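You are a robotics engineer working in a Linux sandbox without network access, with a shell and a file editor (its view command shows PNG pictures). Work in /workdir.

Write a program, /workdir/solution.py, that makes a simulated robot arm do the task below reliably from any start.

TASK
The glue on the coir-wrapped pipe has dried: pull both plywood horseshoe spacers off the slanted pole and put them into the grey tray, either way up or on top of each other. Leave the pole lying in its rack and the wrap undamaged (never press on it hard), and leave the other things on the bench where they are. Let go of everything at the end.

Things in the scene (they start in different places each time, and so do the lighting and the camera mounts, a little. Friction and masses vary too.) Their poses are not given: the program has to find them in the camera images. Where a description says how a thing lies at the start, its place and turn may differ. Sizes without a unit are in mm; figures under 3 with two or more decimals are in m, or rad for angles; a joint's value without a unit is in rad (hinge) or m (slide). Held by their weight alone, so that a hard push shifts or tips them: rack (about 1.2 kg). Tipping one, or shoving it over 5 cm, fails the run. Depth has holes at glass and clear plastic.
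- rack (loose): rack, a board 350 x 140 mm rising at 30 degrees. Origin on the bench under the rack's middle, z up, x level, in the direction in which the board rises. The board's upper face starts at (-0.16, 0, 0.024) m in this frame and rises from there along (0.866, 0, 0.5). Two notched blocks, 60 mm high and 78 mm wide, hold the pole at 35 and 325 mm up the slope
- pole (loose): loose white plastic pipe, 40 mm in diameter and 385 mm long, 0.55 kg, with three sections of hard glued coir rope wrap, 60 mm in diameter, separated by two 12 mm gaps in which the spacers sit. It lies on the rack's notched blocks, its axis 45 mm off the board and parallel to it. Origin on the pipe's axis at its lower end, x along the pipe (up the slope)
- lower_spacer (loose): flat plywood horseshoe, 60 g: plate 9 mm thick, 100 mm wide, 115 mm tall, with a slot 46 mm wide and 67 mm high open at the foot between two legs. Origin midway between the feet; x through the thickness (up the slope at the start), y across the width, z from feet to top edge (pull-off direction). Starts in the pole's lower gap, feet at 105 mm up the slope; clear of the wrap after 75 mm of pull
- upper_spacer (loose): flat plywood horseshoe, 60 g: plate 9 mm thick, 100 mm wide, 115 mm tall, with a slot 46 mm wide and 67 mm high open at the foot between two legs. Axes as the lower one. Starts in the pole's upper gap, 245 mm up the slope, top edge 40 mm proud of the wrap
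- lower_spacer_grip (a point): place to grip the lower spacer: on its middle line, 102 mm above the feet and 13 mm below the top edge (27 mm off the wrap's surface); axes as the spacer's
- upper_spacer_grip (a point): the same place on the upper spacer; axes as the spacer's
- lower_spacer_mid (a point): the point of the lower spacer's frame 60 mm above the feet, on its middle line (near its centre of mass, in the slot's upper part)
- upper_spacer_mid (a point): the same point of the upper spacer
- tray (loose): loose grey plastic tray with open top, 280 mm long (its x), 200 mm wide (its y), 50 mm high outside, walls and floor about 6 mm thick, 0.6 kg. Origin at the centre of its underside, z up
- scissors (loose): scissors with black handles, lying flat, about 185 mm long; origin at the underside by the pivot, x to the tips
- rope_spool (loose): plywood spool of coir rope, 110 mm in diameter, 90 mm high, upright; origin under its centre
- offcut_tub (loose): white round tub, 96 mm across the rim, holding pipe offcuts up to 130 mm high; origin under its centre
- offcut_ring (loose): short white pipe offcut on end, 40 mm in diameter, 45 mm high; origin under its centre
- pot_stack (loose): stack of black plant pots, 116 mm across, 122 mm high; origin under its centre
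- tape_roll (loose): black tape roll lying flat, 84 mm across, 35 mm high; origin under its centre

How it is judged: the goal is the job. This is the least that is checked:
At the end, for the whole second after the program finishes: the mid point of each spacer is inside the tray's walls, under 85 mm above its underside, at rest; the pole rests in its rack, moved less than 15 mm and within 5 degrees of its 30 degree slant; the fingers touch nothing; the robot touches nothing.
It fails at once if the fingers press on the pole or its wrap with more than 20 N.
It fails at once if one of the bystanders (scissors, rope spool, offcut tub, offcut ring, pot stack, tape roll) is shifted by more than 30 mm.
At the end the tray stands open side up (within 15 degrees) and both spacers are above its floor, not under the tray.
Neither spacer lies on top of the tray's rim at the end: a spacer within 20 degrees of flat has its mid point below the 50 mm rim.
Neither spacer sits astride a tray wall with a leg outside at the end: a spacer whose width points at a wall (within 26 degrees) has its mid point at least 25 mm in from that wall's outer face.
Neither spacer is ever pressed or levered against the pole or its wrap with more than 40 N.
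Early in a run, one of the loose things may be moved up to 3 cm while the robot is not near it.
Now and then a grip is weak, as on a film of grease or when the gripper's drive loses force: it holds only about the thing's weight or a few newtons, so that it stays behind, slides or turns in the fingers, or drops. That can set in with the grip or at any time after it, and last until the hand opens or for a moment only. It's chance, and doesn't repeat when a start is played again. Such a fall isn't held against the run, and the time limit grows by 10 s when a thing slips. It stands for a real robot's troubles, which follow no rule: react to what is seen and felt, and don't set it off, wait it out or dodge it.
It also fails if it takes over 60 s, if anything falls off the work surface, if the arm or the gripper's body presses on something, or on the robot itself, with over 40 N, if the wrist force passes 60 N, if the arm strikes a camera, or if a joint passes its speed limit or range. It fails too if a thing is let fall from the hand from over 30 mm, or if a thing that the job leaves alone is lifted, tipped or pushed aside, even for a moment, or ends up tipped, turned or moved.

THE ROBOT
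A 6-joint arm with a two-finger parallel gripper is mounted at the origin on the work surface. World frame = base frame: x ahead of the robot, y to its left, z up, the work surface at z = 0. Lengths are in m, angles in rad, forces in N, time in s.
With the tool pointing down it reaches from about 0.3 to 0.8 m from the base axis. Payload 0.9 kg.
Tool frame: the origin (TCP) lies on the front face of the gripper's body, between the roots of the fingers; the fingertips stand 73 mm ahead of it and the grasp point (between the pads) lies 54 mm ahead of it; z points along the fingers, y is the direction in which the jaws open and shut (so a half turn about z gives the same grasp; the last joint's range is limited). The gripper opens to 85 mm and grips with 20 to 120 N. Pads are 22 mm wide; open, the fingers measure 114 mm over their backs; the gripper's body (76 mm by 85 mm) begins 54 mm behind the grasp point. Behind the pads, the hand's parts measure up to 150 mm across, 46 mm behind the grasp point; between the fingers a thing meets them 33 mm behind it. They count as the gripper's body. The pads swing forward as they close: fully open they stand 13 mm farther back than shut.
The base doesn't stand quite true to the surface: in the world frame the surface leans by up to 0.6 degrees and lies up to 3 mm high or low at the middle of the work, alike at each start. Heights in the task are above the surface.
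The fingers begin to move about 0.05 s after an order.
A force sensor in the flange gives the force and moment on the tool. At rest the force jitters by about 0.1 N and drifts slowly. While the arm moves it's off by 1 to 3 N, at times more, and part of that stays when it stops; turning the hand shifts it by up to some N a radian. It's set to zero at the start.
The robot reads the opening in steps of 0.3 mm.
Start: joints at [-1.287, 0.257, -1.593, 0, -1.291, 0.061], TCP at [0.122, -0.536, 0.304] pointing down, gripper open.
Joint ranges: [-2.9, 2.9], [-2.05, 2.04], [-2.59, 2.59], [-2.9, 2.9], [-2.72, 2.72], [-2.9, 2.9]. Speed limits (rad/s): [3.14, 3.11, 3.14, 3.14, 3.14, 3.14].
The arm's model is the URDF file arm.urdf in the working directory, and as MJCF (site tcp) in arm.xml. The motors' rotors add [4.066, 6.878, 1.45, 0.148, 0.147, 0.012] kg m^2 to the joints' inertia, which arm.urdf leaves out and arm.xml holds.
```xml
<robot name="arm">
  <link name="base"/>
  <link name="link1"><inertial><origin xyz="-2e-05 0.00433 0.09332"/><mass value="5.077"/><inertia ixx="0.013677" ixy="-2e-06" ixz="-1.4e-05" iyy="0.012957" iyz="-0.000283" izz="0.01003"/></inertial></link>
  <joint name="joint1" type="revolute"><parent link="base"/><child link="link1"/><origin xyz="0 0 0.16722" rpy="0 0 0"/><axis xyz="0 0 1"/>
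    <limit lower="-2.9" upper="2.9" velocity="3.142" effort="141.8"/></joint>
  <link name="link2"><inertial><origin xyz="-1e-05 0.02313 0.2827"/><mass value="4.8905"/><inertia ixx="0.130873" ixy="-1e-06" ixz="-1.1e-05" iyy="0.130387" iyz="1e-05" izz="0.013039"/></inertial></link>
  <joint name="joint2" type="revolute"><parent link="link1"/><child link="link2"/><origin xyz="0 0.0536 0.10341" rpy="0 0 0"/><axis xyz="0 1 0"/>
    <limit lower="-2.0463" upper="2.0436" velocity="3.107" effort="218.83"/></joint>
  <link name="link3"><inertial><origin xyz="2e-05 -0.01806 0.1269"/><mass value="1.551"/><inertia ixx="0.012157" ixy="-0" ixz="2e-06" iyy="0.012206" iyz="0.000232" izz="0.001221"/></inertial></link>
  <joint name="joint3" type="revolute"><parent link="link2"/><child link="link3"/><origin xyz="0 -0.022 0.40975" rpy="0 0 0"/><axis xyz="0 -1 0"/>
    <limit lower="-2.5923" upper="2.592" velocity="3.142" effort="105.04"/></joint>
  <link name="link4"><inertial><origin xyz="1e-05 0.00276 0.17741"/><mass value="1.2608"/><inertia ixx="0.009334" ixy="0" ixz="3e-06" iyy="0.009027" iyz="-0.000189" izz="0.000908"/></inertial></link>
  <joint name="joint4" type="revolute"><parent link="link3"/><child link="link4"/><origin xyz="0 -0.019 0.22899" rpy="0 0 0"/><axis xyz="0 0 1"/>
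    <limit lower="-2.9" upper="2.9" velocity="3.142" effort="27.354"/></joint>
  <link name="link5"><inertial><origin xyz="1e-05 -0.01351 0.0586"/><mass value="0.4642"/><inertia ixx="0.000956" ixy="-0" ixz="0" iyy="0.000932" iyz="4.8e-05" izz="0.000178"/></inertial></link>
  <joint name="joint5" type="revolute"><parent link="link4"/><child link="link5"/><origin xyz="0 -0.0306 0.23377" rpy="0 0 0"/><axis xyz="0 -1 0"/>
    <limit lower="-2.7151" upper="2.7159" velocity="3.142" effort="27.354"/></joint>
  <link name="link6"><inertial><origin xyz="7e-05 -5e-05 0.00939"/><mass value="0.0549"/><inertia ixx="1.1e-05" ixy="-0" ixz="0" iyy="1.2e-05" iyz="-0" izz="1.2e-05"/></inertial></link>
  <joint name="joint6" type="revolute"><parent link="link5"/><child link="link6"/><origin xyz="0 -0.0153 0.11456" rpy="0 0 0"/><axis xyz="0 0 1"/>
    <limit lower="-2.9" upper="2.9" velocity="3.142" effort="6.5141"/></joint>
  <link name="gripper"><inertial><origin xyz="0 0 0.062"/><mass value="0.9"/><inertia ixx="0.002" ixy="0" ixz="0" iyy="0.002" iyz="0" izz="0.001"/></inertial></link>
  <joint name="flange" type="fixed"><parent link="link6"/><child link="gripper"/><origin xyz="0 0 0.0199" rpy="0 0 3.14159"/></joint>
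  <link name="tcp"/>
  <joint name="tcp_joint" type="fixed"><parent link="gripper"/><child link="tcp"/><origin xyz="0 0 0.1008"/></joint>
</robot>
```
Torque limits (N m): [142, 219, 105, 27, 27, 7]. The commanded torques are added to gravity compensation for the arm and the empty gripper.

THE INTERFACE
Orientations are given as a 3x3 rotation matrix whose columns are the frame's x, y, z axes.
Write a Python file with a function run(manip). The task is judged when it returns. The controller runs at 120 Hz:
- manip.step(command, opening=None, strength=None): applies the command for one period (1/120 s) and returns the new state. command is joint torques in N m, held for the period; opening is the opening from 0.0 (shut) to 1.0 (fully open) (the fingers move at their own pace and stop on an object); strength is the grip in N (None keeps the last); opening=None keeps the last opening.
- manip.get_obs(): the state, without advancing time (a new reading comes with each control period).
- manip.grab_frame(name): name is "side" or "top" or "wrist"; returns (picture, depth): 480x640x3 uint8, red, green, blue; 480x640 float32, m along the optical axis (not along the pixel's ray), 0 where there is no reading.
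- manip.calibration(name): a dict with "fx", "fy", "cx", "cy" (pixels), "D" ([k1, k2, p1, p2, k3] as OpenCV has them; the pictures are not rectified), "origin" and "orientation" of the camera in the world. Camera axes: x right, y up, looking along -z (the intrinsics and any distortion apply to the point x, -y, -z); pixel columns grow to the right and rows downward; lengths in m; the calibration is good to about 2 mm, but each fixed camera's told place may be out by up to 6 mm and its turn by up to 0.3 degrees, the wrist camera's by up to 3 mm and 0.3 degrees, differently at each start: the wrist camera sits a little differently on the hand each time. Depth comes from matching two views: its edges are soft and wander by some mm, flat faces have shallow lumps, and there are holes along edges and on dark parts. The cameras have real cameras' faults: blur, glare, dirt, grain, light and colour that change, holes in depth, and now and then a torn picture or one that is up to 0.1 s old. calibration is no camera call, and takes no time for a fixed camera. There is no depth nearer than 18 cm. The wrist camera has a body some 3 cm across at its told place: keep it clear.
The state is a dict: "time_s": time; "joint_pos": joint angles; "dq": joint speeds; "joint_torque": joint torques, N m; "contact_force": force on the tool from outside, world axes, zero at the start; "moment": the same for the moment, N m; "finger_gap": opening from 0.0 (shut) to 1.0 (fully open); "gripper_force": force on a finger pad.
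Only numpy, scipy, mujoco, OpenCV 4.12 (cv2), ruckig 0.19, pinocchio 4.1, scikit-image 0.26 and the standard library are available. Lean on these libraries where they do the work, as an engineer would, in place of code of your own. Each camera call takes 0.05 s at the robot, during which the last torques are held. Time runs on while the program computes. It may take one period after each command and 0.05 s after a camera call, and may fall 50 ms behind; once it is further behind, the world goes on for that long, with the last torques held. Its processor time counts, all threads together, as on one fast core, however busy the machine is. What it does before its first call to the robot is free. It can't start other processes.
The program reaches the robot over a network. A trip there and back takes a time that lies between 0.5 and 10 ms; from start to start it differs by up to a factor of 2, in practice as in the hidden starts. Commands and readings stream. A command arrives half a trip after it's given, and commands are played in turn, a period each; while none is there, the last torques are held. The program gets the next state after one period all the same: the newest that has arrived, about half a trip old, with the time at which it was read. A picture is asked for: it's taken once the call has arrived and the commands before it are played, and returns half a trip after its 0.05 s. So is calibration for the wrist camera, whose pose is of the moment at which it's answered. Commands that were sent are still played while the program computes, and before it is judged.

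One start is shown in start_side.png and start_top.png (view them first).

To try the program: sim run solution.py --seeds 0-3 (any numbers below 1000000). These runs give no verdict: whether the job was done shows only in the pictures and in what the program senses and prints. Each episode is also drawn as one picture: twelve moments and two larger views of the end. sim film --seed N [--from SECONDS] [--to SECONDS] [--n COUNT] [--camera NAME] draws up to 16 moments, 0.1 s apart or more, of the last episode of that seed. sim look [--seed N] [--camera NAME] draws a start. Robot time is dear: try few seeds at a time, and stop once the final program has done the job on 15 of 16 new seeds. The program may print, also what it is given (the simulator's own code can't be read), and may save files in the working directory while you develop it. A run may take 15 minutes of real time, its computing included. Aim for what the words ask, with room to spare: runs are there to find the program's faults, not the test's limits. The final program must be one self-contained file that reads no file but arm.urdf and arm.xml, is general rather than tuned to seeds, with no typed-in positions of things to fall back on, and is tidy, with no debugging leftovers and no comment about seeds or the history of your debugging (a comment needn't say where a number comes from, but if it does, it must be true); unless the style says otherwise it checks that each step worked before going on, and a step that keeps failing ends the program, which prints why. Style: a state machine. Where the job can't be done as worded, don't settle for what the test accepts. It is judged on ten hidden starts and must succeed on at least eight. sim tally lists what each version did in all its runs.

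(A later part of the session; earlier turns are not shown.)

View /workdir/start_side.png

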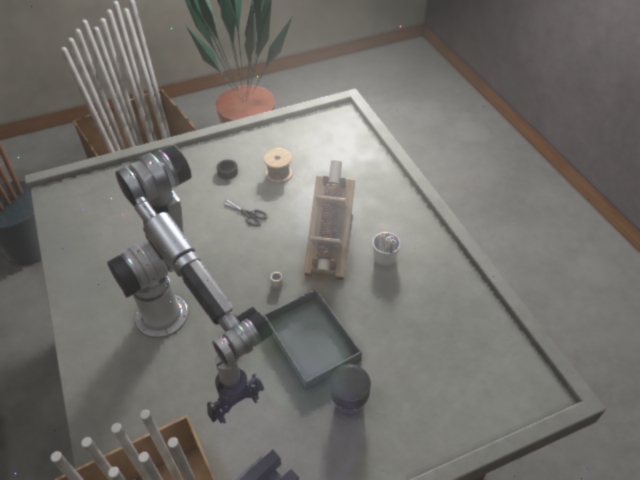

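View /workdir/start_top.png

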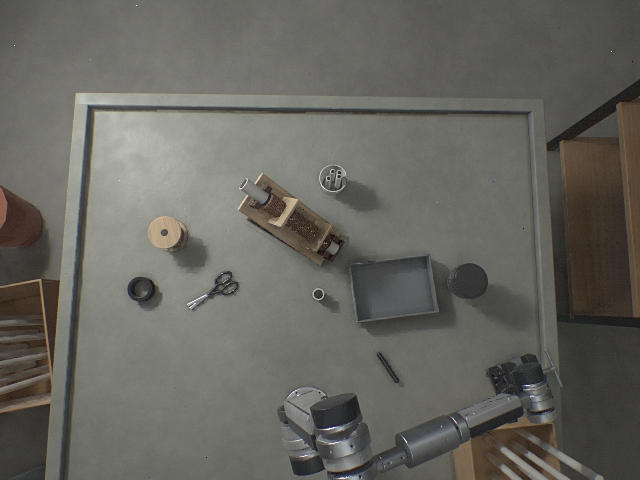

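```bash
cd /workdir; cat > solution.py <<'E'
"""Pull both horseshoe spacers off the slanted pole and lay them in the tray.

The top camera finds the rack and the tray; the wrist camera measures them
closely. Each spacer is pinched at its top edge, drawn out square to the board
and laid down in the tray with the hand tilted. A spacer that slips from the
fingers is looked for and picked up again. Poses are 4x4 matrices, units SI.
"""
from collections import Counter, deque, namedtuple
from enum import Enum, auto

import cv2
import mujoco
import numpy as np
import ruckig
from scipy import ndimage
from scipy.interpolate import BPoly, CubicSpline
from scipy.optimize import least_squares
from scipy.spatial.transform import Rotation

DT = 1 / 120
EX, EY, EZ = np.eye(3)

# Rack, in the board's frame: x up the slope, z square to the upper face.
SLOPE = np.radians(30)
BOARD_START = (-0.16, 0, 0.024)
GAPS = (0.105, 0.245)
POLE_HEIGHT = 0.045
# Spacer and tray, in their own frames.
PLATE = np.array([0.009, 0.100, 0.115])
SLOT_WIDTH, SLOT_HEIGHT = 0.046, 0.067
PLATE_AREA = PLATE[1] * PLATE[2] - SLOT_WIDTH * SLOT_HEIGHT
SPACER_MID = np.array([0, 0, 0.060])
TRAY = np.array([0.280, 0.200, 0.050])
TRAY_WALL = 0.006
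# Hand.
MAX_OPENING = 0.085
FINGERTIP = 0.073
GRIP_FORCE = 60.0
# Handling.
PINCH_DEPTH = 0.031             # how far the fingertips reach over the plate's edge
PULL_LENGTH = 0.095
LAY_ANGLE = np.radians(40)      # of the hand above the level, as a spacer is let go
TOUCH_FORCE = 5.0
BLOCKED_FORCE = 10.0
MAX_TRIES = 4
TIME_LIMIT = 60.0


class Abort(Exception):
    """The job can't go on; the message says why."""


# ---------------------------------------------------------------- geometry

def pose(rotation=np.eye(3), position=(0, 0, 0)):
    T = np.eye(4)
    T[:3, :3], T[:3, 3] = rotation, position
    return T


def turn(rotvec):
    return cv2.Rodrigues(np.asarray(rotvec, float))[0]


def unit(v):
    return v / np.linalg.norm(v)


def axes(z, y):
    """Rotation with the given z axis, and its y axis as near to y as can be."""
    z = unit(z)
    x = unit(np.cross(y, z))
    return np.column_stack([x, np.cross(z, x), z])


def heading(angle):
    return np.array([np.cos(angle), np.sin(angle), 0])


def yaw_of(T):
    return np.arctan2(T[1, 0], T[0, 0])


def shifted(T, offset):
    return pose(T[:3, :3], T[:3, 3] + offset)


def to_world(T, points):
    return points @ T[:3, :3].T + T[:3, 3]


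def to_local(T, points):
    return (points - T[:3, 3]) @ T[:3, :3]


def thinned(points, count):
    return points[::max(1, len(points) // count)]


def lattice(low, high, pitch):
    """Points on the faces of a box."""
    ticks = [np.linspace(a, b, int(np.ceil((b - a) / pitch)) + 1) for a, b in zip(low, high)]
    points = np.stack(np.meshgrid(*ticks), -1).reshape(-1, 3)
    return points[((points == low) | (points == high)).any(1)]


# ---------------------------------------------- shapes, as signed distances

def box_distance(P, low, high):
    x, y, z = (np.maximum(a - p, p - b) for p, a, b in zip(P.T, low, high))
    outside = np.sqrt(np.maximum(x, 0) ** 2 + np.maximum(y, 0) ** 2 + np.maximum(z, 0) ** 2)
    return outside + np.minimum(np.maximum(np.maximum(x, y), z), 0)


def spacer_distance(P):
    t, w, h = PLATE
    plate = box_distance(P, (-t / 2, -w / 2, 0), (t / 2, w / 2, h))
    slot = np.maximum(abs(P[:, 1]) - SLOT_WIDTH / 2, P[:, 2] - SLOT_HEIGHT)
    return np.maximum(plate, -slot)


def rack_distance(P):
    """The board, its blocks and end stop, and the wrapped pole, in the board's frame."""
    radius = np.hypot(P[:, 1], P[:, 2] - POLE_HEIGHT)
    parts = [box_distance(P, (0, -0.07, -0.012), (0.35, 0.07, 0)),
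             box_distance(P, (-0.003, -0.039, 0), (0.008, 0.039, 0.055)),
             box_distance(P, (0.025, -0.039, 0), (0.045, 0.039, 0.06)),
             box_distance(P, (0.315, -0.039, 0), (0.335, 0.039, 0.06)),
             np.maximum(radius - 0.02, abs(P[:, 0] - 0.2) - 0.1925),
             np.maximum(radius - 0.03, abs(P[:, 0] - 0.177) - 0.127)]
    return np.minimum.reduce(parts)


def loaded_rack_distance(P):
    return np.minimum.reduce([rack_distance(P)] + [spacer_distance(P - gap * EX) for gap in GAPS])


def tray_distance(P):
    x, y, h = TRAY[0] / 2, TRAY[1] / 2, TRAY[2]
    hollow = box_distance(P, (TRAY_WALL - x, TRAY_WALL - y, TRAY_WALL), (x - TRAY_WALL, y - TRAY_WALL, 1))
    return np.maximum(box_distance(P, (-x, -y, 0), (x, y, h)), -hollow)


def beyond_tray(P):
    """How far points of the tray's frame are outside its outline, seen from above."""
    return np.maximum(abs(P[..., 0]) - TRAY[0] / 2, abs(P[..., 1]) - TRAY[1] / 2)


SPACER_POINTS = lattice(PLATE * (-0.5, -0.5, 0), PLATE * (0.5, 0.5, 1), 0.0125)
SPACER_POINTS = SPACER_POINTS[spacer_distance(SPACER_POINTS) < 1e-6]
BOARD_IN_RACK = pose(turn(-SLOPE * EY), BOARD_START)


def fingertip(opening):
    """Distance from the TCP to the fingertips: the pads swing on an arc as they close."""
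    link, offset = 0.057, 0.00586
    return FINGERTIP + np.sqrt(link ** 2 - (opening / 2 - offset) ** 2) - np.sqrt(link ** 2 - offset ** 2)


def hand_points(opening):
    """Points on the fingers, body, camera and wrist, in the tool frame."""
    half, tip = opening / 2, fingertip(opening)
    knuckle = 0.064 + 0.011 * opening / MAX_OPENING
    finger = np.vstack([lattice((-0.011, half, tip - 0.038), (0.011, half + 0.0145, tip), 0.008),
                        lattice((-0.019, 0, tip - 0.052), (0.019, half + 0.025, tip - 0.042), 0.02),
                        lattice((-0.014, 0.04, -0.02), (0.014, knuckle, 0.008), 0.02)])
    return np.vstack([finger, finger * (1, -1, 1),
                      lattice((-0.038, -0.043, -0.1), (0.038, 0.043, 0), 0.03),
                      lattice((0.04, -0.012, -0.09), (0.09, 0.028, -0.05), 0.025),
                      lattice((-0.05, -0.05, -0.28), (0.05, 0.05, -0.1), 0.05)])


def fit_shape(distance, points, T, scales, free=range(6)):
    """Move T so that the shape meets the points, ignoring those far off it.

    scales are the shrinking outlier distances; free picks from T's own
    (x, y, z, roll, pitch, yaw). Returns the pose and the number of points met.
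    """
    free = list(free)
    step = np.zeros(6)

    def moved(x):
        step[free] = x
        return pose(turn(step[3:] * 10), step[:3])

    for scale in scales:
        local = to_local(T, points)
        local = local[abs(distance(local)) < 4 * scale]
        if len(local) < 20:
            return T, 0
        result = least_squares(lambda x: np.r_[distance(to_local(moved(x), local)), 0.3 * x],
                               np.zeros(len(free)), loss="cauchy", f_scale=scale, x_scale=0.01,
                               ftol=1e-3, max_nfev=12)
        T = T @ moved(result.x)
    return T, int((abs(distance(to_local(T, points))) < 2 * scales[-1]).sum())


# -------------------------------------------------------------- perception

Scan = namedtuple("Scan", "points colours heights bench eye")


class Grid:
    """Height maps over the part of the bench ahead of the robot."""
    CELL = 0.004
    CORNER = np.array([0.1, -0.7])
    SHAPE = (230, 350)

    @classmethod
    def cells(cls, points):
        ij = np.floor((points[:, :2] - cls.CORNER) / cls.CELL).astype(int)
        return tuple(np.clip(ij, 0, np.array(cls.SHAPE) - 1).T)

    @classmethod
    def covers(cls, points):
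        offset = points[:, :2] - cls.CORNER
        return ((offset > 0) & (offset < np.array(cls.SHAPE) * cls.CELL)).all(1)

    @classmethod
    def place(cls, cell):
        return cls.CORNER + (np.asarray(cell) + 0.5) * cls.CELL

    @classmethod
    def highest(cls, points, heights):
        """The greatest height in each cell, -1 where nothing was seen."""
        top = np.full(cls.SHAPE, -1, np.float32)
        np.maximum.at(top, cls.cells(points), heights.astype(np.float32))
        return np.where(top == -1, cv2.dilate(top, np.ones((3, 3))), top)


class Camera:
    """Turns depth pictures into points on and above the bench."""

    def __init__(self, manip, name):
        self.manip, self.name = manip, name
        self.lens = lens = manip.calibration(name)
        matrix = np.array([[lens["fx"], 0, lens["cx"]], [0, lens["fy"], lens["cy"]], [0, 0, 1]])
        pixels = np.stack(np.meshgrid(np.arange(640.0), np.arange(480.0)), -1).reshape(-1, 1, 2)
        xy = cv2.undistortPoints(pixels, matrix, np.asarray(lens["D"], float)).reshape(480, 640, 2)
        self.rays = np.dstack([xy[..., 0], -xy[..., 1], -np.ones((480, 640))])
        self.told_pose = pose(lens["orientation"], lens["origin"])

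    def grab(self):
        """The median of three frames, which leaves out one that is torn or stale."""
        pictures, depths = zip(*(self.manip.grab_frame(self.name) for _ in range(3)))

        def median(a, b, c):
            return np.maximum(np.minimum(a, b), np.minimum(np.maximum(a, b), c))

        return median(*pictures), median(*depths)

    def scan(self, picture, depth, T, max_step=None):
        """max_step leaves out the blurred depth at steps higher than that."""
        valid = depth > 0
        if max_step:
            kernel = np.ones((3, 3))
            valid &= cv2.dilate(depth, kernel) - cv2.erode(np.where(valid, depth, 9), kernel) < max_step
        points = to_world(T, self.rays[valid] * depth[valid, None])
        keep = Grid.covers(points) & (np.hypot(points[:, 0], points[:, 1]) > 0.2)
        keep &= (points[:, 2] > -0.03) & (points[:, 2] < 0.36)
        points, colours = points[keep], picture[valid][keep]
        sample, bench = thinned(points, 5000), np.zeros(3)
        for band in (0.02, 0.008, 0.004):
            flat = sample[abs(sample[:, 2] - sample[:, :2] @ bench[:2] - bench[2]) < band]
            if len(flat) < 100:
                return None
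            bench = np.linalg.lstsq(np.c_[flat[:, :2], np.ones(len(flat))], flat[:, 2], rcond=None)[0]
        return Scan(points, colours, points[:, 2] - points[:, :2] @ bench[:2] - bench[2], bench, T[:3, 3])

    def jaw_offset(self, depth):
        """How far right of the open jaws' middle the camera sits, from their outline in the depth."""
        blind = cv2.morphologyEx((depth == 0).astype(np.uint8), cv2.MORPH_OPEN, np.ones((5, 5)))
        _, labels = cv2.connectedComponents(blind)
        centre = int(self.lens["cx"])
        hand = labels == labels[-20, centre]
        offsets = []
        for row in hand[hand[:, :centre].any(1) & hand[:, centre:].any(1) & ~hand[:, centre]]:
            left = centre - np.argmax(row[centre::-1]) + 0.5
            right = centre + np.argmax(row[centre:]) - 0.5
            if 0.12 < self.lens["fx"] * MAX_OPENING / (right - left) < 0.16:
                offsets.append((self.lens["cx"] - (left + right) / 2) / (right - left) * MAX_OPENING)
        return np.median(offsets) if len(offsets) > 8 else None


def on_bench(scan, xy, yaw):
    """The pose of a thing that stands on the bench."""
    normal = np.r_[-scan.bench[:2], 1]
    return pose(axes(normal, heading(yaw + np.pi / 2)), np.r_[xy, xy @ scan.bench[:2] + scan.bench[2]])


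def guess_rack(scan):
    """The rack is the tallest thing on the bench, and rises along its length."""
    tall = scan.points[scan.heights > 0.145]
    labels, count = ndimage.label(Grid.highest(tall, tall[:, 2]) > 0)
    if count == 0:
        return None
    label = labels[Grid.cells(tall)]
    tall = tall[label == np.bincount(label).argmax()]
    centre = tall.mean(0)
    rise = np.linalg.lstsq(tall[:, :2] - centre[:2], tall[:, 2] - centre[2], rcond=None)[0]
    return on_bench(scan, centre[:2] - 0.04 * unit(rise), np.arctan2(rise[1], rise[0])) @ BOARD_IN_RACK


def locate_rack(scan, guess, precision):
    """The board's frame, or None. The guess may be out by some centimetres."""
    near = loaded_rack_distance(to_local(guess, scan.points)) < 0.06
    points = scan.points[near & (scan.heights > 0.015)]
    if len(points) < 500:
        return None
    rack = guess @ np.linalg.inv(BOARD_IN_RACK)
    rack = on_bench(scan, rack[:2, 3], yaw_of(rack))
    fits = [fit_shape(lambda P: loaded_rack_distance(to_local(BOARD_IN_RACK, P)), thinned(points, 500),
                      rack @ pose(position=side * EY), (0.015, 0.005), free=(0, 1, 5))
            for side in (0, -0.03, 0.03)]
    board = max(fits, key=lambda fit: fit[1])[0] @ BOARD_IN_RACK
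    points = thinned(points, 2500)
    board, met = fit_shape(loaded_rack_distance, points, board, (0.004, precision))
    upright = abs(np.arcsin(board[2, 0]) - SLOPE) < np.radians(4)
    return board if upright and met > 0.45 * len(points) else None


def locate_tray(scan, guess=None):
    """Match the rim in the height map, near the guess if there is one. Returns a pose or None."""
    top = Grid.highest(scan.points, scan.heights)
    rim_high = (np.clip(top, 0, 0.04) * (top < 0.065)).astype(np.float32)
    allowed = np.ones(Grid.SHAPE, bool)
    yaws = np.radians(np.arange(0, 180, 4))
    if guess is not None:
        places = Grid.place(np.moveaxis(np.indices(Grid.SHAPE), 0, -1))
        allowed = np.linalg.norm(places - guess[:2, 3], axis=-1) < 0.06
        yaws = yaw_of(guess) + np.radians(np.arange(-20, 21, 4))
    window = np.pad(np.moveaxis(np.indices((97, 97)) - 48, 0, -1), ((0, 0), (0, 0), (0, 1))) * Grid.CELL
    matches = []
    for yaw in yaws:
        off_rim = abs(beyond_tray(window @ turn(yaw * EZ)) + TRAY_WALL / 2)
        rim, beside = off_rim < 0.005, (off_rim > 0.012) & (off_rim < 0.022)
        score = cv2.filter2D(rim_high, -1, (rim / rim.sum() - beside / beside.sum()).astype(np.float32)) * allowed
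        matches.append((score.max(), np.unravel_index(score.argmax(), Grid.SHAPE), yaw))
    score, cell, yaw = max(matches)
    if score < 0.01:
        return None
    tray = on_bench(scan, Grid.place(cell), yaw)
    walls = thinned(scan.points[(scan.heights > 0.025) & (abs(beyond_tray(to_local(tray, scan.points))) < 0.025)], 800)
    return fit_shape(tray_distance, walls, tray, (0.005, 0.002), free=(0, 1, 5))[0]


def spacer_in_gap(scan, board, gap):
    """The pose of the spacer that sits in this gap of the wrap, or None."""
    seat = board @ pose(position=gap * EX)
    local = to_local(seat, scan.points)
    near = (abs(local[:, 0]) < 0.012) & (abs(local[:, 1]) < 0.09) & (local[:, 2] > 0.005)
    near[near] = rack_distance(local[near] + gap * EX) > 0.005
    proud = local[near & (local[:, 2] > 0.085)]
    if len(proud) < 150:
        return None
    guess = seat @ pose(position=(0, 0, np.percentile(proud[:, 2], 90) - PLATE[2]))
    points = thinned(scan.points[near], 1000)
    spacer, met = fit_shape(spacer_distance, points, guess, (0.004, 0.001))
    seated = np.linalg.inv(seat) @ spacer
    square = seated[0, 0] > np.cos(np.radians(6)) and seated[2, 2] > np.cos(np.radians(20))
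    return spacer if square and seated[2, 3] < 0.07 and met > 0.6 * len(points) else None


def wooden(scan):
    """Which points are clearly more yellow than the bench."""
    colours = scan.colours.astype(np.float32) + 3
    warmth = (colours[:, 0] - colours[:, 2]) / colours.sum(1)
    return warmth > np.median(warmth[abs(scan.heights) < 0.003]) + 0.035


def largest_plane(points, rng):
    """RANSAC. Returns a point of the plane, its normal and which points lie in it."""
    a, b, c = points[rng.integers(len(points), size=(3, 150))]
    normals = np.cross(b - a, c - a)
    normals /= np.linalg.norm(normals, axis=1, keepdims=True) + 1e-12
    votes = (abs(thinned(points, 800) @ normals.T - (a * normals).sum(1)) < 0.002).sum(0) * normals.any(1)
    centre, normal = a[votes.argmax()], normals[votes.argmax()]
    flat = points[abs((points - centre) @ normal) < 0.002]
    centre, normal = flat.mean(0), np.linalg.eigh(np.cov(flat.T))[1][:, 0]
    return centre, normal, abs((points - centre) @ normal) < 0.003


def match_horseshoe(points, centre, normal):
    """Best pose of a spacer whose face holds these points, and the share of the face they fill."""
    cell, size, reach = 0.003, 101, 29
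    plane = pose(axes(normal, np.eye(3)[abs(normal).argmin()]), centre)
    ij = np.round(to_local(plane, points)[:, :2] / cell).astype(int) + size // 2
    filled = np.zeros((size, size), np.float32)
    filled[tuple(ij[((ij >= 0) & (ij < size)).all(1)].T)] = 1
    filled = cv2.morphologyEx(filled, cv2.MORPH_CLOSE, np.ones((2, 2)), anchor=(0, 0))
    window = np.c_[np.indices((2 * reach + 1,) * 2).reshape(2, -1).T - reach, np.zeros((2 * reach + 1) ** 2)] * cell
    best = (-np.inf, None)
    for angle in np.radians(np.arange(0, 360, 6)):
        rotation = axes(heading(angle), np.cross(heading(angle), EZ))
        distance = spacer_distance(window @ rotation + SPACER_MID).reshape(2 * reach + 1, -1)
        weights = (distance < 0) * 1.0 - ((distance > 0.003) & (distance < 0.024))
        score = cv2.filter2D(filled, -1, weights.astype(np.float32), borderType=cv2.BORDER_CONSTANT)
        if score.max() > best[0]:
            mid = np.r_[(np.array(np.unravel_index(score.argmax(), score.shape)) - size // 2) * cell, -PLATE[0] / 2]
            best = (score.max(), plane @ pose(rotation, mid - rotation @ SPACER_MID))
    return best[1], best[0] * cell ** 2 / PLATE_AREA


def find_spacers(points, eye):
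    """Spacers at any pose among the points, as (pose, share of the face seen), best first."""
    rng = np.random.default_rng(0)
    labels, count = ndimage.label(Grid.highest(points, points[:, 2] + 1) > 0)
    label = labels[Grid.cells(points)]
    found = []
    for index in np.argsort(-np.bincount(label, minlength=1))[:4]:
        rest = points[label == index]
        for _ in range(3):
            if len(rest) < 250:
                break
            centre, normal, flat = largest_plane(rest, rng)
            spacer, share = match_horseshoe(rest[flat], centre, normal * np.sign(normal @ (eye - centre)))
            if share > 0.3:
                spacer = fit_shape(spacer_distance, thinned(rest, 1500), spacer, (0.002, 0.001))[0]
                found.append((spacer, share))
                flat = spacer_distance(to_local(spacer, rest)) < 0.004
            rest = rest[~flat]
    return sorted(found, key=lambda item: -item[1])


class Scene:
    """What is known of the bench: the rack, the tray, the spacers and a height map of the rest."""

    def __init__(self, board, tray):
        self.board, self.tray = board, tray
        self.spacers = []
        self.clutter = np.zeros(Grid.SHAPE, np.float32)
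        self.bench = np.zeros(3)

    def distance(self, points):
        """From the rack, the tray and the known spacers."""
        parts = [rack_distance(to_local(self.board, points)), tray_distance(to_local(self.tray, points))]
        return np.minimum.reduce(parts + [spacer_distance(to_local(T, points)) for T in self.spacers])

    def update_clutter(self, scan, margin, leaving_out=None):
        """Enter what the scan shows, but for the known things and what lies under the board."""
        heights = np.where(scan.heights > margin / 2, scan.heights, 0)
        raised = np.flatnonzero(heights)
        points = scan.points[raised]
        local = to_local(self.board, points)
        known = (self.distance(points) < margin) | (loaded_rack_distance(local) < margin)
        known |= (abs(local[:, 0] - 0.2) < 0.22) & (abs(local[:, 1]) < 0.07 + margin) & (local[:, 2] < 0)
        if leaving_out is not None:
            known |= spacer_distance(to_local(leaving_out, points)) < margin
        heights[raised[known]] = 0
        top = cv2.medianBlur(Grid.highest(scan.points, heights), 3)
        self.clutter = np.where(top < 0, self.clutter, cv2.dilate(top, np.ones((3, 3))))
        self.bench = scan.bench

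    def heights(self, points):
        return points[:, 2] - points[:, :2] @ self.bench[:2] - self.bench[2]

    def clearance(self, points):
        """The least room between the points and anything but the bench itself."""
        heights = self.heights(points)
        low = heights < 0.4
        if not low.any():
            return np.inf
        points, heights = points[low], heights[low]
        below = self.clutter[Grid.cells(points)] * Grid.covers(points)
        return min(self.distance(points).min(), (heights - below)[below > 0].min(initial=np.inf))

    def tray_load(self, scan):
        """The volume heaped on the tray's floor, in spacers."""
        local = to_local(self.tray, scan.points)
        inside = (beyond_tray(local) < -0.014) & (local[:, 2] < 0.13)
        depth = Grid.highest(scan.points[inside], local[inside, 2] - TRAY_WALL)
        depth = cv2.medianBlur(depth, 3)
        return depth[depth > 0.004].sum() * Grid.CELL ** 2 / (PLATE_AREA * PLATE[0])

    def holds(self, spacer):
        """Whether the spacer rests properly in the tray."""
        T = np.linalg.inv(self.tray) @ spacer
        points, mid = to_world(T, SPACER_POINTS), to_world(T, SPACER_MID)
        low = points[points[:, 2] < TRAY[2]]
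        return len(low) > 0 and beyond_tray(low).max() < 0 and beyond_tray(mid) < -0.025 and mid[2] < 0.045


# ----------------------------------------------------------------- the arm

class Arm:
    """Kinematics, and path tracking by computed torque with friction feed-forward."""
    COULOMB = np.array([4.95, 9.7, 4.3, 0.95, 0.9, 0.21])
    VISCOUS = np.array([5.2, 7.7, 2.4, 0.44, 0.37, 0.185])
    KP, KD, KI = 400.0, 34.0, 1200.0
    JOINT_SPEED = np.array([1.3, 1.3, 1.3, 1.8, 1.8, 2.0])

    def __init__(self):
        self.model = mujoco.MjModel.from_xml_path("arm.xml")
        self.model.opt.gravity[:] = 0
        self.model.opt.disableflags |= mujoco.mjtDisableBit.mjDSBL_CONSTRAINT
        self.data = mujoco.MjData(self.model)
        self.limits = self.model.jnt_range[:, 1] - 0.12
        self.integral = np.zeros(6)
        self.forces = deque(maxlen=6)
        self.opening = MAX_OPENING
        self.manip = self.state = self.target = None

    def connect(self, manip):
        self.manip, self.state = manip, manip.get_obs()
        self.target = np.array(self.state["joint_pos"])

    def fk(self, q):
        self.data.qpos[:] = q
        mujoco.mj_kinematics(self.model, self.data)
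        return pose(self.data.site_xmat[0].reshape(3, 3), self.data.site_xpos[0])

    def jacobian(self, q):
        self.fk(q)
        J = np.zeros((6, 6))
        mujoco.mj_comPos(self.model, self.data)
        mujoco.mj_jacSite(self.model, self.data, J[:3], J[3:], 0)
        return J

    def ik(self, T, q):
        """Joints for T near q, with the elbow up and the wrist well bent; None if there are none."""
        for _ in range(40):
            now = self.fk(q)
            error = np.r_[T[:3, 3] - now[:3, 3], Rotation.from_matrix(T[:3, :3] @ now[:3, :3].T).as_rotvec()]
            if abs(error).max() < 1e-5:
                return q if (abs(q) < self.limits).all() and q[2] < -0.4 and -2.25 < q[4] < -0.2 else None
            J = self.jacobian(q)
            step = J.T @ np.linalg.solve(J @ J.T + 1e-5 * np.eye(6), error)
            q = q + step * min(1, 0.5 / abs(step).max())
        return None

    def solve(self, T):
        """Joints for T, wherever the arm is now."""
        wrist = T[:3, 3] - 0.235 * T[:3, 2]
        q = np.array([np.arctan2(wrist[1], wrist[0]), 0.2, -1.7, 0, -1.2, 0])
        x_axis = self.fk(q)[:3, :3].T @ T[:3, 0]
        q[5] = np.arctan2(x_axis[1], x_axis[0])
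        return self.ik(T, q)

    def line(self, q, offset):
        """Joint path that shifts the hand along a straight line, or None."""
        start, path = self.fk(q), [q]
        for share in np.linspace(0, 1, 7)[1:]:
            path.append(self.ik(shifted(start, share * offset), path[-1]))
            if path[-1] is None:
                return None
        return np.array(path)

    @property
    def tool(self):
        return self.fk(self.state["joint_pos"])

    @property
    def force(self):
        return np.mean(self.forces, axis=0)

    @property
    def gap(self):
        return self.state["finger_gap"] * MAX_OPENING

    def send(self, torque):
        self.state = self.manip.step(torque, self.opening / MAX_OPENING, GRIP_FORCE)
        self.forces.append(self.state["contact_force"])

    def servo(self, q, speed=np.zeros(6), acceleration=np.zeros(6)):
        error = q - self.state["joint_pos"] - speed * DT
        self.integral = np.clip(self.integral + error * DT, -0.004, 0.004)
        self.data.qpos[:], self.data.qvel[:] = self.state["joint_pos"], speed
        self.data.qacc[:] = (acceleration + self.KP * error + self.KD * (speed - self.state["dq"])
                             + self.KI * self.integral)
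        mujoco.mj_inverse(self.model, self.data)
        friction = self.COULOMB * 0.92 * np.tanh((speed + 8 * error) / 0.005) + self.VISCOUS * speed
        self.target = q
        self.send(self.data.qfrc_inverse + friction)

    def hold(self, seconds):
        for _ in range(round(seconds / DT)):
            self.servo(self.target)

    def rest(self):
        """Come to a stop and leave the arm to its friction, so that the program may look and think."""
        for _ in range(60):
            self.servo(self.target)
            if abs(self.state["dq"]).max() < 0.015:
                break
        self.integral[:] = 0
        for _ in range(4):
            self.send(np.zeros(6))

    def follow(self, path, speed, ramp=0.35, stop=None, give=None):
        """Track a joint path; speed is the fingertips'. Returns False if stop() cut it short.

        give, if any, is called each period and returns a shift of the hand off the path.
        """
        tips = np.array([to_world(self.fk(q), FINGERTIP * EZ) for q in path])
        spans = np.maximum(np.linalg.norm(np.diff(tips, axis=0), axis=1) / speed,
                           (abs(np.diff(path, axis=0)) / self.JOINT_SPEED).max(1))
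        knots = np.r_[0, np.cumsum(np.maximum(ndimage.gaussian_filter1d(spans, 2), 1e-4))]
        spline = CubicSpline(knots, path)
        request, profile = ruckig.InputParameter(1), ruckig.Trajectory(1)
        request.target_position, request.max_velocity = [knots[-1]], [1.0]
        request.max_acceleration, request.max_jerk = [1.5 / ramp], [4.5 / ramp ** 2]
        ruckig.Ruckig(1).calculate(request, profile)
        for time in np.arange(DT, profile.duration + DT, DT):
            (s,), (rate,), (gain,) = profile.at_time(time)
            q, tangent = spline(s), spline(s, 1)
            if give:
                q = q + np.linalg.solve(self.jacobian(q), np.r_[give(), 0, 0, 0])
            self.servo(q, tangent * rate, tangent * gain + spline(s, 2) * rate ** 2)
            if stop and stop():
                self.target = np.array(self.state["joint_pos"])
                return False
        return True

    def slide(self, offset, speed, **options):
        path = self.line(self.target, offset)
        if path is None:
            raise Abort("a straight move of the hand is out of the arm's reach")
        return self.follow(path, speed, ramp=0.2, **options)

    def feel(self, offset, speed, limit):
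        """Slide until the force changes by limit. Returns whether the way was free."""
        self.hold(0.1)
        tare = self.force
        return self.slide(offset, speed, stop=lambda: np.linalg.norm(self.force - tare) > limit)

    def set_jaws(self, opening):
        self.opening = opening
        for _ in range(120):
            if abs(self.gap - opening) < 0.002:
                return
            self.servo(self.target)
        raise Abort("the fingers are blocked")


class Give:
    """Lets the hand yield to forces across its own axis, so that it doesn't lever on the pole."""
    DEAD_BAND, RATE, REACH = 1.5, 0.003, 0.008

    def __init__(self, arm):
        self.arm, self.tare = arm, arm.force
        self.across = arm.tool[:3, :2]
        self.shift = np.zeros(2)

    def __call__(self):
        force = (self.arm.force - self.tare) @ self.across
        excess = force - np.clip(force, -self.DEAD_BAND, self.DEAD_BAND)
        self.shift = np.clip(self.shift + self.RATE * excess * DT, -self.REACH, self.REACH)
        return self.across @ self.shift


# ------------------------------------------------------------------ grasps

# tool: the hand's pose; width: of the wood between the pads; opening: on the way in.
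Grasp = namedtuple("Grasp", "tool width opening")


def pinch(spacer, edge, inward, side):
    """Pads on the two faces, reaching in over a point of the edge (spacer's frame)."""
    tool = pose(axes(inward, side * EX), edge + inward * (PINCH_DEPTH - fingertip(PLATE[0])))
    return Grasp(spacer @ tool, PLATE[0], 0.032)


def clasp(spacer, centre, across, width):
    """From the upper face, with one finger in the slot and the tips just short of the lower face."""
    down = -EX * np.sign(spacer[2, 0])
    tool = pose(axes(down, across), centre + down * (PLATE[0] / 2 - 0.002 - fingertip(width)))
    return Grasp(spacer @ tool, width, width + 0.016)


def loose_grasps(spacer):
    """Ways to take a spacer that lies anywhere."""
    _, width, height = PLATE
    leg = (width - SLOT_WIDTH) / 2
    for side in (1, -1):
        yield clasp(spacer, EZ * (height + SLOT_HEIGHT) / 2, side * EZ, height - SLOT_HEIGHT)
        for offset in (0, -0.03, 0.03):
            yield pinch(spacer, height * EZ + offset * EY, -EZ, side)
        for flank in (EY, -EY):
            for level in (0.05, 0.02):
                yield clasp(spacer, flank * (width - leg) / 2 + level * EZ, side * EY, leg)
            for level in (0.08, 0.03):
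                yield pinch(spacer, flank * width / 2 + level * EZ, -flank, side)
            yield pinch(spacer, flank * (width - leg) / 2, EZ, side)


# ------------------------------------------------------- the state machine

class State(Enum):
    SURVEY = auto()
    INSPECT_RACK = auto()
    SEARCH = auto()
    GRIP = auto()
    EXTRACT = auto()
    CARRY = auto()
    LAY_DOWN = auto()
    INSPECT_TRAY = auto()
    DONE = auto()


class Job:
    """Each state is a method that does one step, checks it and returns the next state."""

    def __init__(self, manip):
        self.arm = Arm()
        self.arm.connect(manip)
        self.top, self.wrist = Camera(manip, "top"), Camera(manip, "wrist")
        self.mount = np.linalg.inv(self.arm.tool) @ self.wrist.told_pose
        self.jaw_offsets = [self.mount[1, 3]]
        self.scene = None
        self.failures = Counter()
        self.in_tray, self.tray_load = 0, 0.0
        self.spacer = self.grasp = self.way_out = None      # the spacer being taken
        self.held = None                                    # its pose in the tool frame
        self.last_seen = None                               # where it left the fingers

    def run(self):
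        state = State.SURVEY
        while state is not State.DONE:
            print(f"{self.arm.state['time_s']:5.1f} s  {state.name}")
            state = getattr(self, state.name.lower())()
            self.arm.rest()
        print("Done: both spacers are in the tray and the pole is in its rack.")

    def retry(self, reason, state):
        self.failures[reason] += 1
        if self.failures[reason] >= MAX_TRIES:
            raise Abort(f"{reason} ({MAX_TRIES} times)")
        print(f"         {reason}")
        return state

    # States.

    def survey(self):
        scan = self.top.scan(*self.top.grab(), self.top.told_pose)
        guess = guess_rack(scan) if scan else None
        board = locate_rack(scan, guess, 0.004) if guess is not None else None
        tray = locate_tray(scan) if scan else None
        if board is None or tray is None:
            return self.retry("the top camera doesn't show the rack and the tray", State.SURVEY)
        self.scene = Scene(board, tray)
        self.scene.spacers = [board @ pose(position=gap * EX) for gap in GAPS]
        self.scene.update_clutter(scan, margin=0.025)
        self.look()
        return State.INSPECT_RACK

    def inspect_rack(self):
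        scene = self.scene
        self.view(to_world(scene.board, np.array([np.mean(GAPS), 0, 0.07])), 0.29,
                  [axes(-scene.board[:3, 2], side * scene.board[:3, 0]) for side in (1, -1)])
        scan = self.look()
        board = locate_rack(scan, scene.board, 0.001)
        if board is None:
            return self.retry("the pole isn't seen lying in its rack", State.INSPECT_RACK)
        scene.board = board
        scene.spacers = [T for T in (spacer_in_gap(scan, board, gap) for gap in GAPS) if T is not None]
        if self.in_tray + len(scene.spacers) < len(GAPS):
            if self.last_seen is None:
                return self.retry("a spacer isn't seen on the pole", State.INSPECT_RACK)
            return State.SEARCH
        if not scene.spacers:
            return State.DONE
        self.spacer = scene.spacers.pop(0)
        self.way_out = PULL_LENGTH * board[:3, 2]
        # The jaws are set square to the pole, so that the plate runs true in its gap.
        squared = pose(axes(np.cross(board[:3, 0], self.spacer[:3, 1]), np.cross(self.spacer[:3, 2], board[:3, 0])))
        squared[:3, 3] = to_world(self.spacer, 0.1 * EZ) - 0.1 * squared[:3, 2]
        side = np.sign(self.arm.tool[:3, 1] @ board[:3, 0])
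        self.spacer, self.grasp = squared, pinch(squared, PLATE[2] * EZ, -EZ, side)
        return State.GRIP

    def search(self):
        """Look for a fallen spacer: where it was lost first, then about the rack and the tray."""
        scene = self.scene
        rack_middle = to_world(scene.board, 0.175 * EX)
        flank = 0.12 * scene.board[:3, 1]
        for place in (self.last_seen, rack_middle + flank, rack_middle - flank, scene.tray[:3, 3]):
            self.view_from_above(np.r_[place[:2], 0], 0.48)
            stray = self.stray_spacer(self.look())
            if stray is not None:
                break
        else:
            return self.retry("the fallen spacer isn't to be seen", State.INSPECT_TRAY)
        self.last_seen = to_world(stray, SPACER_MID)
        face = stray[:3, 0] * np.sign(stray[:3, 0] @ (self.arm.tool[:3, 3] - self.last_seen))
        self.view_from_above(self.last_seen, 0.33, lean=face)
        scan = self.look()
        self.spacer = self.stray_spacer(scan)
        if self.spacer is None:
            return self.retry("the fallen spacer isn't to be seen", State.SEARCH)
        scene.update_clutter(scan, margin=0.008, leaving_out=self.spacer)
        self.grasp, self.way_out = self.choose_grasp(), 0.08 * EZ
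        if self.grasp is None:
            return self.retry("there is no room to grip the fallen spacer", State.SEARCH)
        return State.GRIP

    def grip(self):
        arm, grasp = self.arm, self.grasp
        approach = 0.05 * grasp.tool[:3, 2]
        arm.opening = grasp.opening
        self.travel([shifted(grasp.tool, -approach)], room=0.008)
        arm.set_jaws(grasp.opening)
        if not arm.feel(approach, 0.06, TOUCH_FORCE + 1):
            missing = (grasp.tool[:3, 3] - arm.tool[:3, 3]) @ grasp.tool[:3, 2]
            if missing > 0.005:
                return self.back_off("the fingers met something on the way in")
            arm.slide(-0.003 * grasp.tool[:3, 2], 0.03)
        arm.hold(0.15)
        give, seat = Give(arm), arm.target
        for tick in range(90):
            arm.opening = max(0.0, min(arm.opening, grasp.opening) - 0.06 * DT)
            arm.servo(seat + np.linalg.solve(arm.jacobian(seat), np.r_[give(), 0, 0, 0]))
        arm.opening = 0.0
        arm.hold(0.1)
        if abs(arm.gap - grasp.width) > 0.004:
            return self.back_off("the fingers didn't close on the spacer")
        self.held = np.linalg.inv(grasp.tool) @ self.spacer
        return State.EXTRACT

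    def extract(self):
        arm = self.arm
        tare = arm.force
        self.last_seen = to_world(self.spacer, SPACER_MID)
        free = arm.slide(self.way_out, 0.07, give=Give(arm),
                         stop=lambda: self.slipped() or np.linalg.norm(arm.force - tare) > BLOCKED_FORCE)
        if self.slipped():
            return self.back_off("the spacer slipped as it was drawn out")
        if not free:
            arm.slide(self.grasp.tool[:3, 3] - arm.tool[:3, 3], 0.04)
            return self.back_off("the spacer is stuck")
        return State.CARRY

    def carry(self):
        """To above the tray, which is measured again there because it may have been moved."""
        for _ in range(MAX_TRIES):
            planned = self.scene.tray
            self.travel([shifted(T, 0.075 * EZ) for T in self.laying_poses()], room=0.012, speed=0.4)
            if not self.slipped():
                tray = locate_tray(self.look(), planned)
                self.scene.tray = planned if tray is None else tray
            if self.slipped():
                self.held, self.arm.opening = None, MAX_OPENING
                return self.retry("the spacer slipped on the way", State.INSPECT_TRAY)
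            corners = lattice(-TRAY / 2, TRAY / 2, 1)
            if abs(to_world(planned, corners) - to_world(self.scene.tray, corners)).max() < 0.012:
                return State.LAY_DOWN
        raise Abort("the tray's place isn't seen steadily")

    def lay_down(self):
        arm = self.arm
        goal = min(self.laying_poses(), key=lambda T: np.linalg.norm(T - arm.tool))
        # The last stretch is felt for, since the plate may have slid in the fingers.
        slow = 0.035
        free = arm.feel(goal[:3, 3] + slow * EZ - arm.tool[:3, 3], 0.1, BLOCKED_FORCE)
        free = free and arm.feel(-(slow + 0.003) * EZ, 0.035, TOUCH_FORCE - 1)
        if not free:
            arm.slide(0.001 * EZ, 0.02)
        if arm.tool[2, 3] - goal[2, 3] > slow + 0.01 and not self.slipped():
            arm.slide(0.04 * EZ, 0.1)
            return self.retry("the way down into the tray is blocked", State.CARRY)
        # A pinched plate sinks on the lower finger as the jaws open wide, then slides off its tip.
        arm.set_jaws(MAX_OPENING if self.grasp.width == PLATE[0] else self.grasp.opening)
        self.held, self.last_seen = None, self.scene.tray[:3, 3]
        arm.slide(-0.045 * arm.tool[:3, 2], 0.1)
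        arm.slide(0.04 * EZ, 0.2)
        return State.INSPECT_TRAY

    def inspect_tray(self):
        scene = self.scene
        self.view_from_above(scene.tray[:3, 3], 0.38)
        scan = self.look()
        tray = locate_tray(scan, scene.tray)
        if tray is None:
            return self.retry("the tray isn't seen", State.INSPECT_TRAY)
        scene.tray = tray
        stray = self.stray_spacer(scan)
        if stray is not None:
            self.last_seen = to_world(stray, SPACER_MID)
            return self.retry("a spacer lies outside the tray", State.SEARCH)
        load = scene.tray_load(scan)
        if load < self.tray_load + 0.5:
            return self.retry("the spacer isn't in the tray", State.INSPECT_RACK)
        self.in_tray, self.tray_load = self.in_tray + 1, load
        return State.INSPECT_RACK

    # Sensing.

    def look(self):
        """A scan from the wrist camera, whose place along the jaws is corrected by where it sees them."""
        for _ in range(MAX_TRIES):
            self.arm.rest()
            picture, depth = self.wrist.grab()
            if self.arm.gap > MAX_OPENING - 0.0005:
                offset = self.wrist.jaw_offset(depth)
                if offset is not None and abs(offset - self.jaw_offsets[0]) < 0.006:
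                    self.jaw_offsets.append(offset)
                    self.mount[1, 3] = np.median(self.jaw_offsets[1:])
            scan = self.wrist.scan(picture, depth, self.arm.tool @ self.mount, max_step=0.02)
            if scan:
                return scan
        raise Abort("the wrist camera doesn't show the bench")

    def slipped(self):
        """Whether the jaws have closed past the held spacer. Notes where it was last held."""
        if self.arm.gap < self.grasp.width / 2:
            return True
        self.last_seen = to_world(self.arm.tool @ self.held, SPACER_MID)
        return False

    def stray_spacer(self, scan):
        """The pose of a spacer that is neither on the pole nor properly in the tray, or None."""
        points = scan.points[wooden(scan) & (scan.heights > 0.004)]
        points = points[self.scene.distance(points) > 0.004]
        for spacer, share in find_spacers(points, scan.eye):
            if share > 0.5 and not self.scene.holds(spacer):
                return spacer
        return None

    # Planning and moving.

    def choose_grasp(self):
        """The reachable grasp of the fallen spacer with good room, a steep hand and a short lever."""
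        rated = []
        for grasp in loose_grasps(self.spacer):
            approach = grasp.tool[:3, 2]
            if approach[2] > -0.5:
                continue
            points = to_world(grasp.tool, hand_points(grasp.opening))
            room = min(self.scene.clearance(points - back * approach) for back in (0, 0.025, 0.05))
            if room < 0.001 or self.scene.heights(points).min() < 0.001:
                continue
            q = self.arm.solve(grasp.tool)
            if q is None or self.arm.line(q, -0.05 * approach) is None or self.arm.line(q, 0.08 * EZ) is None:
                continue
            lever = np.linalg.norm(to_world(grasp.tool, 0.065 * EZ) - to_world(self.spacer, SPACER_MID))
            rated.append((100 * min(room, 0.01) - approach[2] - 10 * lever - 0.1 * abs(q[5]), grasp))
        return max(rated, key=lambda item: item[0])[1] if rated else None

    def laying_poses(self):
        """Hand poses that rest the held spacer on the tray's floor, well clear of the walls."""
        tray, plate = self.scene.tray, to_world(self.held, SPACER_POINTS)
        pinched = self.grasp.width == PLATE[0]
        poses = []
        for angle in np.radians([0, 180, 15, -15, 165, 195] if pinched else [0, 90, 180, 270]):
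            ahead = heading(angle)
            for side in (1, -1) if pinched else (1,):
                if pinched:
                    rotation = axes(ahead * np.cos(LAY_ANGLE) - EZ * np.sin(LAY_ANGLE), side * EZ)
                    anchor = np.r_[(plate.min(0) + plate.max(0))[:2] / 2, plate[:, 2].max()]
                    spot = ahead * (0.08 - 0.015 * self.in_tray)
                else:
                    rotation, anchor, spot = axes(-EZ, ahead), plate.mean(0), np.zeros(3)
                position = spot - rotation @ anchor
                position[2] = TRAY_WALL - (plate @ rotation[2]).min()
                poses.append(tray @ pose(rotation, position))
        hand = hand_points(MAX_OPENING if pinched else self.grasp.opening)
        hand = hand[hand[:, 2] < 0.03]
        return [T for T in poses if self.scene.clearance(to_world(T, hand)) > 0.012]

    def view(self, point, distance, rotations):
        """Open the hand and bring the camera over the point, with the hand turned one of these ways."""
        self.arm.opening = MAX_OPENING
        eye = self.mount[:3, 3] + (-0.025, 0, distance)
        self.travel([pose(R, point - R @ eye) for R in rotations])
        self.arm.set_jaws(MAX_OPENING)

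    def view_from_above(self, point, distance, lean=EZ):
        up = unit(EZ + 0.7 * lean * (1, 1, 0))
        self.view(point, distance, [axes(-up, heading(angle)) for angle in np.radians(np.arange(0, 360, 45))])

    def travel(self, goals, room=0.015, speed=0.6):
        """Go to the handiest of the goal poses, by the lowest arc that leaves room all the way."""
        arm = self.arm
        start = arm.target
        points = hand_points(max(arm.opening, arm.gap) if self.held is None else arm.gap)
        if self.held is not None:
            points = np.vstack([points, to_world(self.held, SPACER_POINTS)])

        def room_at(*joints):
            swept = np.vstack([to_world(arm.fk(q), points) for q in joints])
            return min(self.scene.clearance(swept), self.scene.heights(swept).min())

        def effort(q):
            return np.linalg.norm((q - start) / arm.JOINT_SPEED) + 5 * max(0, 0.6 + q[4])

        ends = sorted((q for q in map(arm.solve, goals) if q is not None), key=effort)
        for end in ends[:3]:
            needed = min(room, room_at(start) - 0.002, room_at(end) - 0.002)
            for rise in (0, 0.05, 0.1, 0.17, 0.25):
                raised = [arm.ik(shifted(arm.fk(q), rise * EZ), q) for q in (start, end)]
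                if raised[0] is None or raised[1] is None:
                    break
                knots = [start, end] if rise == 0 else [start, *raised, end]
                path = BPoly(np.array(knots)[:, None], [0, 1])(np.linspace(0, 1, 25))
                if room_at(*path[1:-1]) >= needed:
                    arm.follow(path, speed, stop=self.watch)
                    arm.rest()
                    return
        raise Abort("there is no clear way for the hand")

    def watch(self):
        """Runs each period of a free move."""
        if self.held is not None:
            self.slipped()
        if np.linalg.norm(self.arm.force) > 25:
            raise Abort("the hand ran into something")
        return False

    def back_off(self, reason):
        """Let go, draw the hand back and have a new look."""
        arm = self.arm
        self.held = None
        arm.set_jaws(self.grasp.opening)
        withdrawn = (self.grasp.tool[:3, 3] - arm.tool[:3, 3]) @ self.grasp.tool[:3, 2]
        if withdrawn < 0.05:
            arm.slide((withdrawn - 0.06) * self.grasp.tool[:3, 2], 0.12)
        return self.retry(reason, State.INSPECT_RACK)


def run(manip):
    job = Job(manip)
    try:
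        job.run()
    except Abort as reason:
        print(f"Stopped: {reason}.")
        job.arm.target = np.array(job.arm.state["joint_pos"])
        job.arm.rest()
E
cat > dev/off.py <<'E'
import sys,pickle,time;sys.path[:0]=['/workdir','/workdir/dev']
from solution import *
np.set_printoptions(suppress=True,precision=4,linewidth=160)
class M:
    def __init__(s,cal,fr): s.cal=cal;s.fr=list(fr)*3
    def calibration(s,n): return s.cal
    def grab_frame(s,n): return s.fr.pop(0)
def desc(T): return np.r_[T[:3,3]*1000,np.degrees(Rotation.from_matrix(T[:3,:3]).as_rotvec())].round(1)
if __name__=='__main__':
  for k in range(6):
    d=pickle.load(open(f'data/cap_{k}.pk','rb'));c=Camera(M(d['cal_top'],d['top']),'top');t=time.time()
    s=c.scan(*c.grab(),c.told_pose);g=guess_rack(s);b=locate_rack(s,g,.004);t1=time.time();tr=locate_tray(s)
    w=Camera(M(d['cal_wrist'],d['wrist']),'w')
    print(k,desc(np.linalg.inv(g)@b),desc(b),desc(tr),round(t1-t,2),round(time.time()-t1,2),w.jaw_offset(w.grab()[1]))
  for k in [561,589,691]:
    d=pickle.load(open(f'data/mv_{k}.pk','rb'));c=Camera(M(d['cal_top'],d['top']),'top')
    s=c.scan(*c.grab(),c.told_pose);b=locate_rack(s,guess_rack(s),.004);tr=locate_tray(s)
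    for n in ['tray','rack','up','low']:
      c=Camera(M(d[n]['c'],d[n]['f']),'w');im,z=c.grab();t=time.time();s=c.scan(im,z,c.told_pose,.02)
      if n=='tray': t2=locate_tray(s,tr);print(k,'tray',desc(np.linalg.inv(tr)@t2),c.jaw_offset(z),Scene(b,t2).tray_load(s),time.time()-t);continue
      b2=locate_rack(s,b,.001);print(n,desc(np.linalg.inv(b)@b2),c.jaw_offset(z),round(time.time()-t,2))
      for g in GAPS:
        T=spacer_in_gap(s,b2,g);print('    ',None if T is None else desc(np.linalg.inv(b2)@T))
      if n=='rack':
        for dx,dy,a in [(.03,0,.1),(-.03,0,-.1),(0,.035,.15),(-.02,-.03,-.15)]:
          b3=locate_rack(s,b@np.linalg.inv(BOARD_IN_RACK)@pose(turn(a*EZ),(dx,dy,0))@BOARD_IN_RACK,.001);print('   pert',None if b3 is None else desc(np.linalg.inv(b2)@b3))
E
OMP_NUM_THREADS=1 python dev/off.py
```

```text
0 [  2.5 -41.9  -2.5   5.2   0.1   9.7] [470.6 -31.5  23.4  11.2 -28.   45.1] [ 416.5 -361.2    3.7   -0.4    0.5   71. ] 0.11 0.18 0.008009986892579282
1 [  0.4 -33.9  -2.5   4.6  -0.1   8. ] [437.8 131.9  19.1  15.3 -27.2  56.6] [ 368.7 -201.5   -2.1    0.1    0.2  124.6] 0.1 0.18 0.010107740610748995
2 [ -0.7 -19.6  -1.8   2.7  -0.3   4.4] [529.9  16.6  23.3   7.4 -29.7  28.3] [ 491.8 -354.8    3.4   -0.4    0.    44.5] 0.11 0.17 0.0075347728877382955
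3 [ 0.5 15.6 -1.6 -1.7 -0.1 -3.7] [460.4 119.2  23.2   7.1 -29.2  25.9] [ 443.2 -308.3    2.5   -0.2    0.3   60.7] 0.09 0.18 0.0069547398576541375
4 [-0.9 28.2 -2.5 -3.7 -0.2 -7. ] [459.9  28.5  18.2   7.4 -29.2  27.6] [ 535.2 -257.1   -1.5    0.2    0.6  166.6] 0.1 0.18 0.007935357075727258
5 [-1.8 -2.   0.4  0.4  0.   0.6] [462.1 187.2  13.7   9.  -28.8  34.7] [ 603.9 -279.1   -7.    -0.3    0.3   76.4] 0.09 0.17 0.0073895489363749005
561 tray [-9.8  1.5  0.9  0.   0.2 -0.1] 0.010107740610748995 0.0 0.07753682136535645
rack [-3.9 -8.6  3.6 -0.1  0.1  0.4] 0.010409464211069861 0.08
     [105.6  -0.3   0.4   0.2  -0.5   0.1]
     [247.8  -0.6   0.4   0.2  -1.8  -0.1]
   pert [ 0. -0. -0. -0. -0.  0.]
   pert [-0.  0. -0.  0. -0. -0.]
   pert [-0.1 -0.   0.1  0.   0.   0. ]
   pert [ 0. -0. -0. -0. -0.  0.]
up [-4.  -8.9  3.2 -0.4  0.1  0.4] None 0.1
     [105.7  -0.8   1.1  -0.4  -0.5   0.1]
     [245.7   0.3 -11.1   0.4  -0.4  -0. ]
low [-3.4 -8.9  3.8 -0.3  0.1  0.5] None 0.09
     [105.7  -0.3 -12.8   0.2  -0.7  -0.1]
     [245.4   0.4 -14.5   0.7  -0.4   0.1]
589 tray [  4.6 -19.9  -2.4   0.1  -0.4  -0. ] 0.008050832283403263 0.0 0.08123373985290527
rack [ 2.1  4.9 -3.3  0.2 -0.5 -0.4] 0.007915046179170684 0.08
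     [105.6  -0.3   0.3   0.2  -0.6  -0. ]
     [245.2  -0.1   0.2   0.1  -0.3   0.3]
   pert [ 0.  0.  0.  0.  0. -0.]
   pert [ 0.  -0.3  0.  -0.   0.   0. ]
   pert [ 0.  0.  0. -0.  0. -0.]
   pert [-0.  0.  0.  0.  0. -0.]
up [ 1.6  4.5 -3.4  0.1 -0.5 -0.4] None 0.08
     [105.5  -0.3   0.3   0.3  -0.5   0. ]
     [242.6  -0.3   0.3   0.2   1.6  -0. ]
low [ 1.9  4.5 -3.2  0.1 -0.5 -0.4] None 0.08
     [103.    0.    0.3   0.2   1.3   1.1]
     [245.6   0.3   0.2   0.3  -0.5   0. ]
691 tray [10.5  3.9 -3.7  0.1  0.2 -0.1] 0.007499023735432306 0.0 0.0803070068359375
rack [-10.1   5.4   2.2  -0.2   0.5  -0.2] 0.007568056581264561 0.09
     [105.8  -0.2   0.3   0.2  -0.7  -0.1]
     [245.3   0.2   0.2   0.1  -0.4   0.3]
   pert [-0.   0.1  0.  -0.   0.  -0. ]
   pert [-0.  -0.1 -0.  -0.  -0.   0. ]
   pert [ 0. -0. -0. -0.  0.  0.]
   pert [-0.   0.1  0.   0.   0.  -0. ]
up [-10.1   5.2   2.2  -0.3   0.5  -0.1] None 0.09
     [105.6   0.    0.3   0.4  -0.5  -0. ]
     [245.4   0.3   0.3   0.6  -0.4  -0.3]
low [-10.3   4.7   1.9  -0.4   0.5  -0.2] None 0.09
     [105.8   0.3   0.4   0.7  -0.6  -0.4]
     [245.7  -0.1   0.3   0.3  -0.6   0.1]
```

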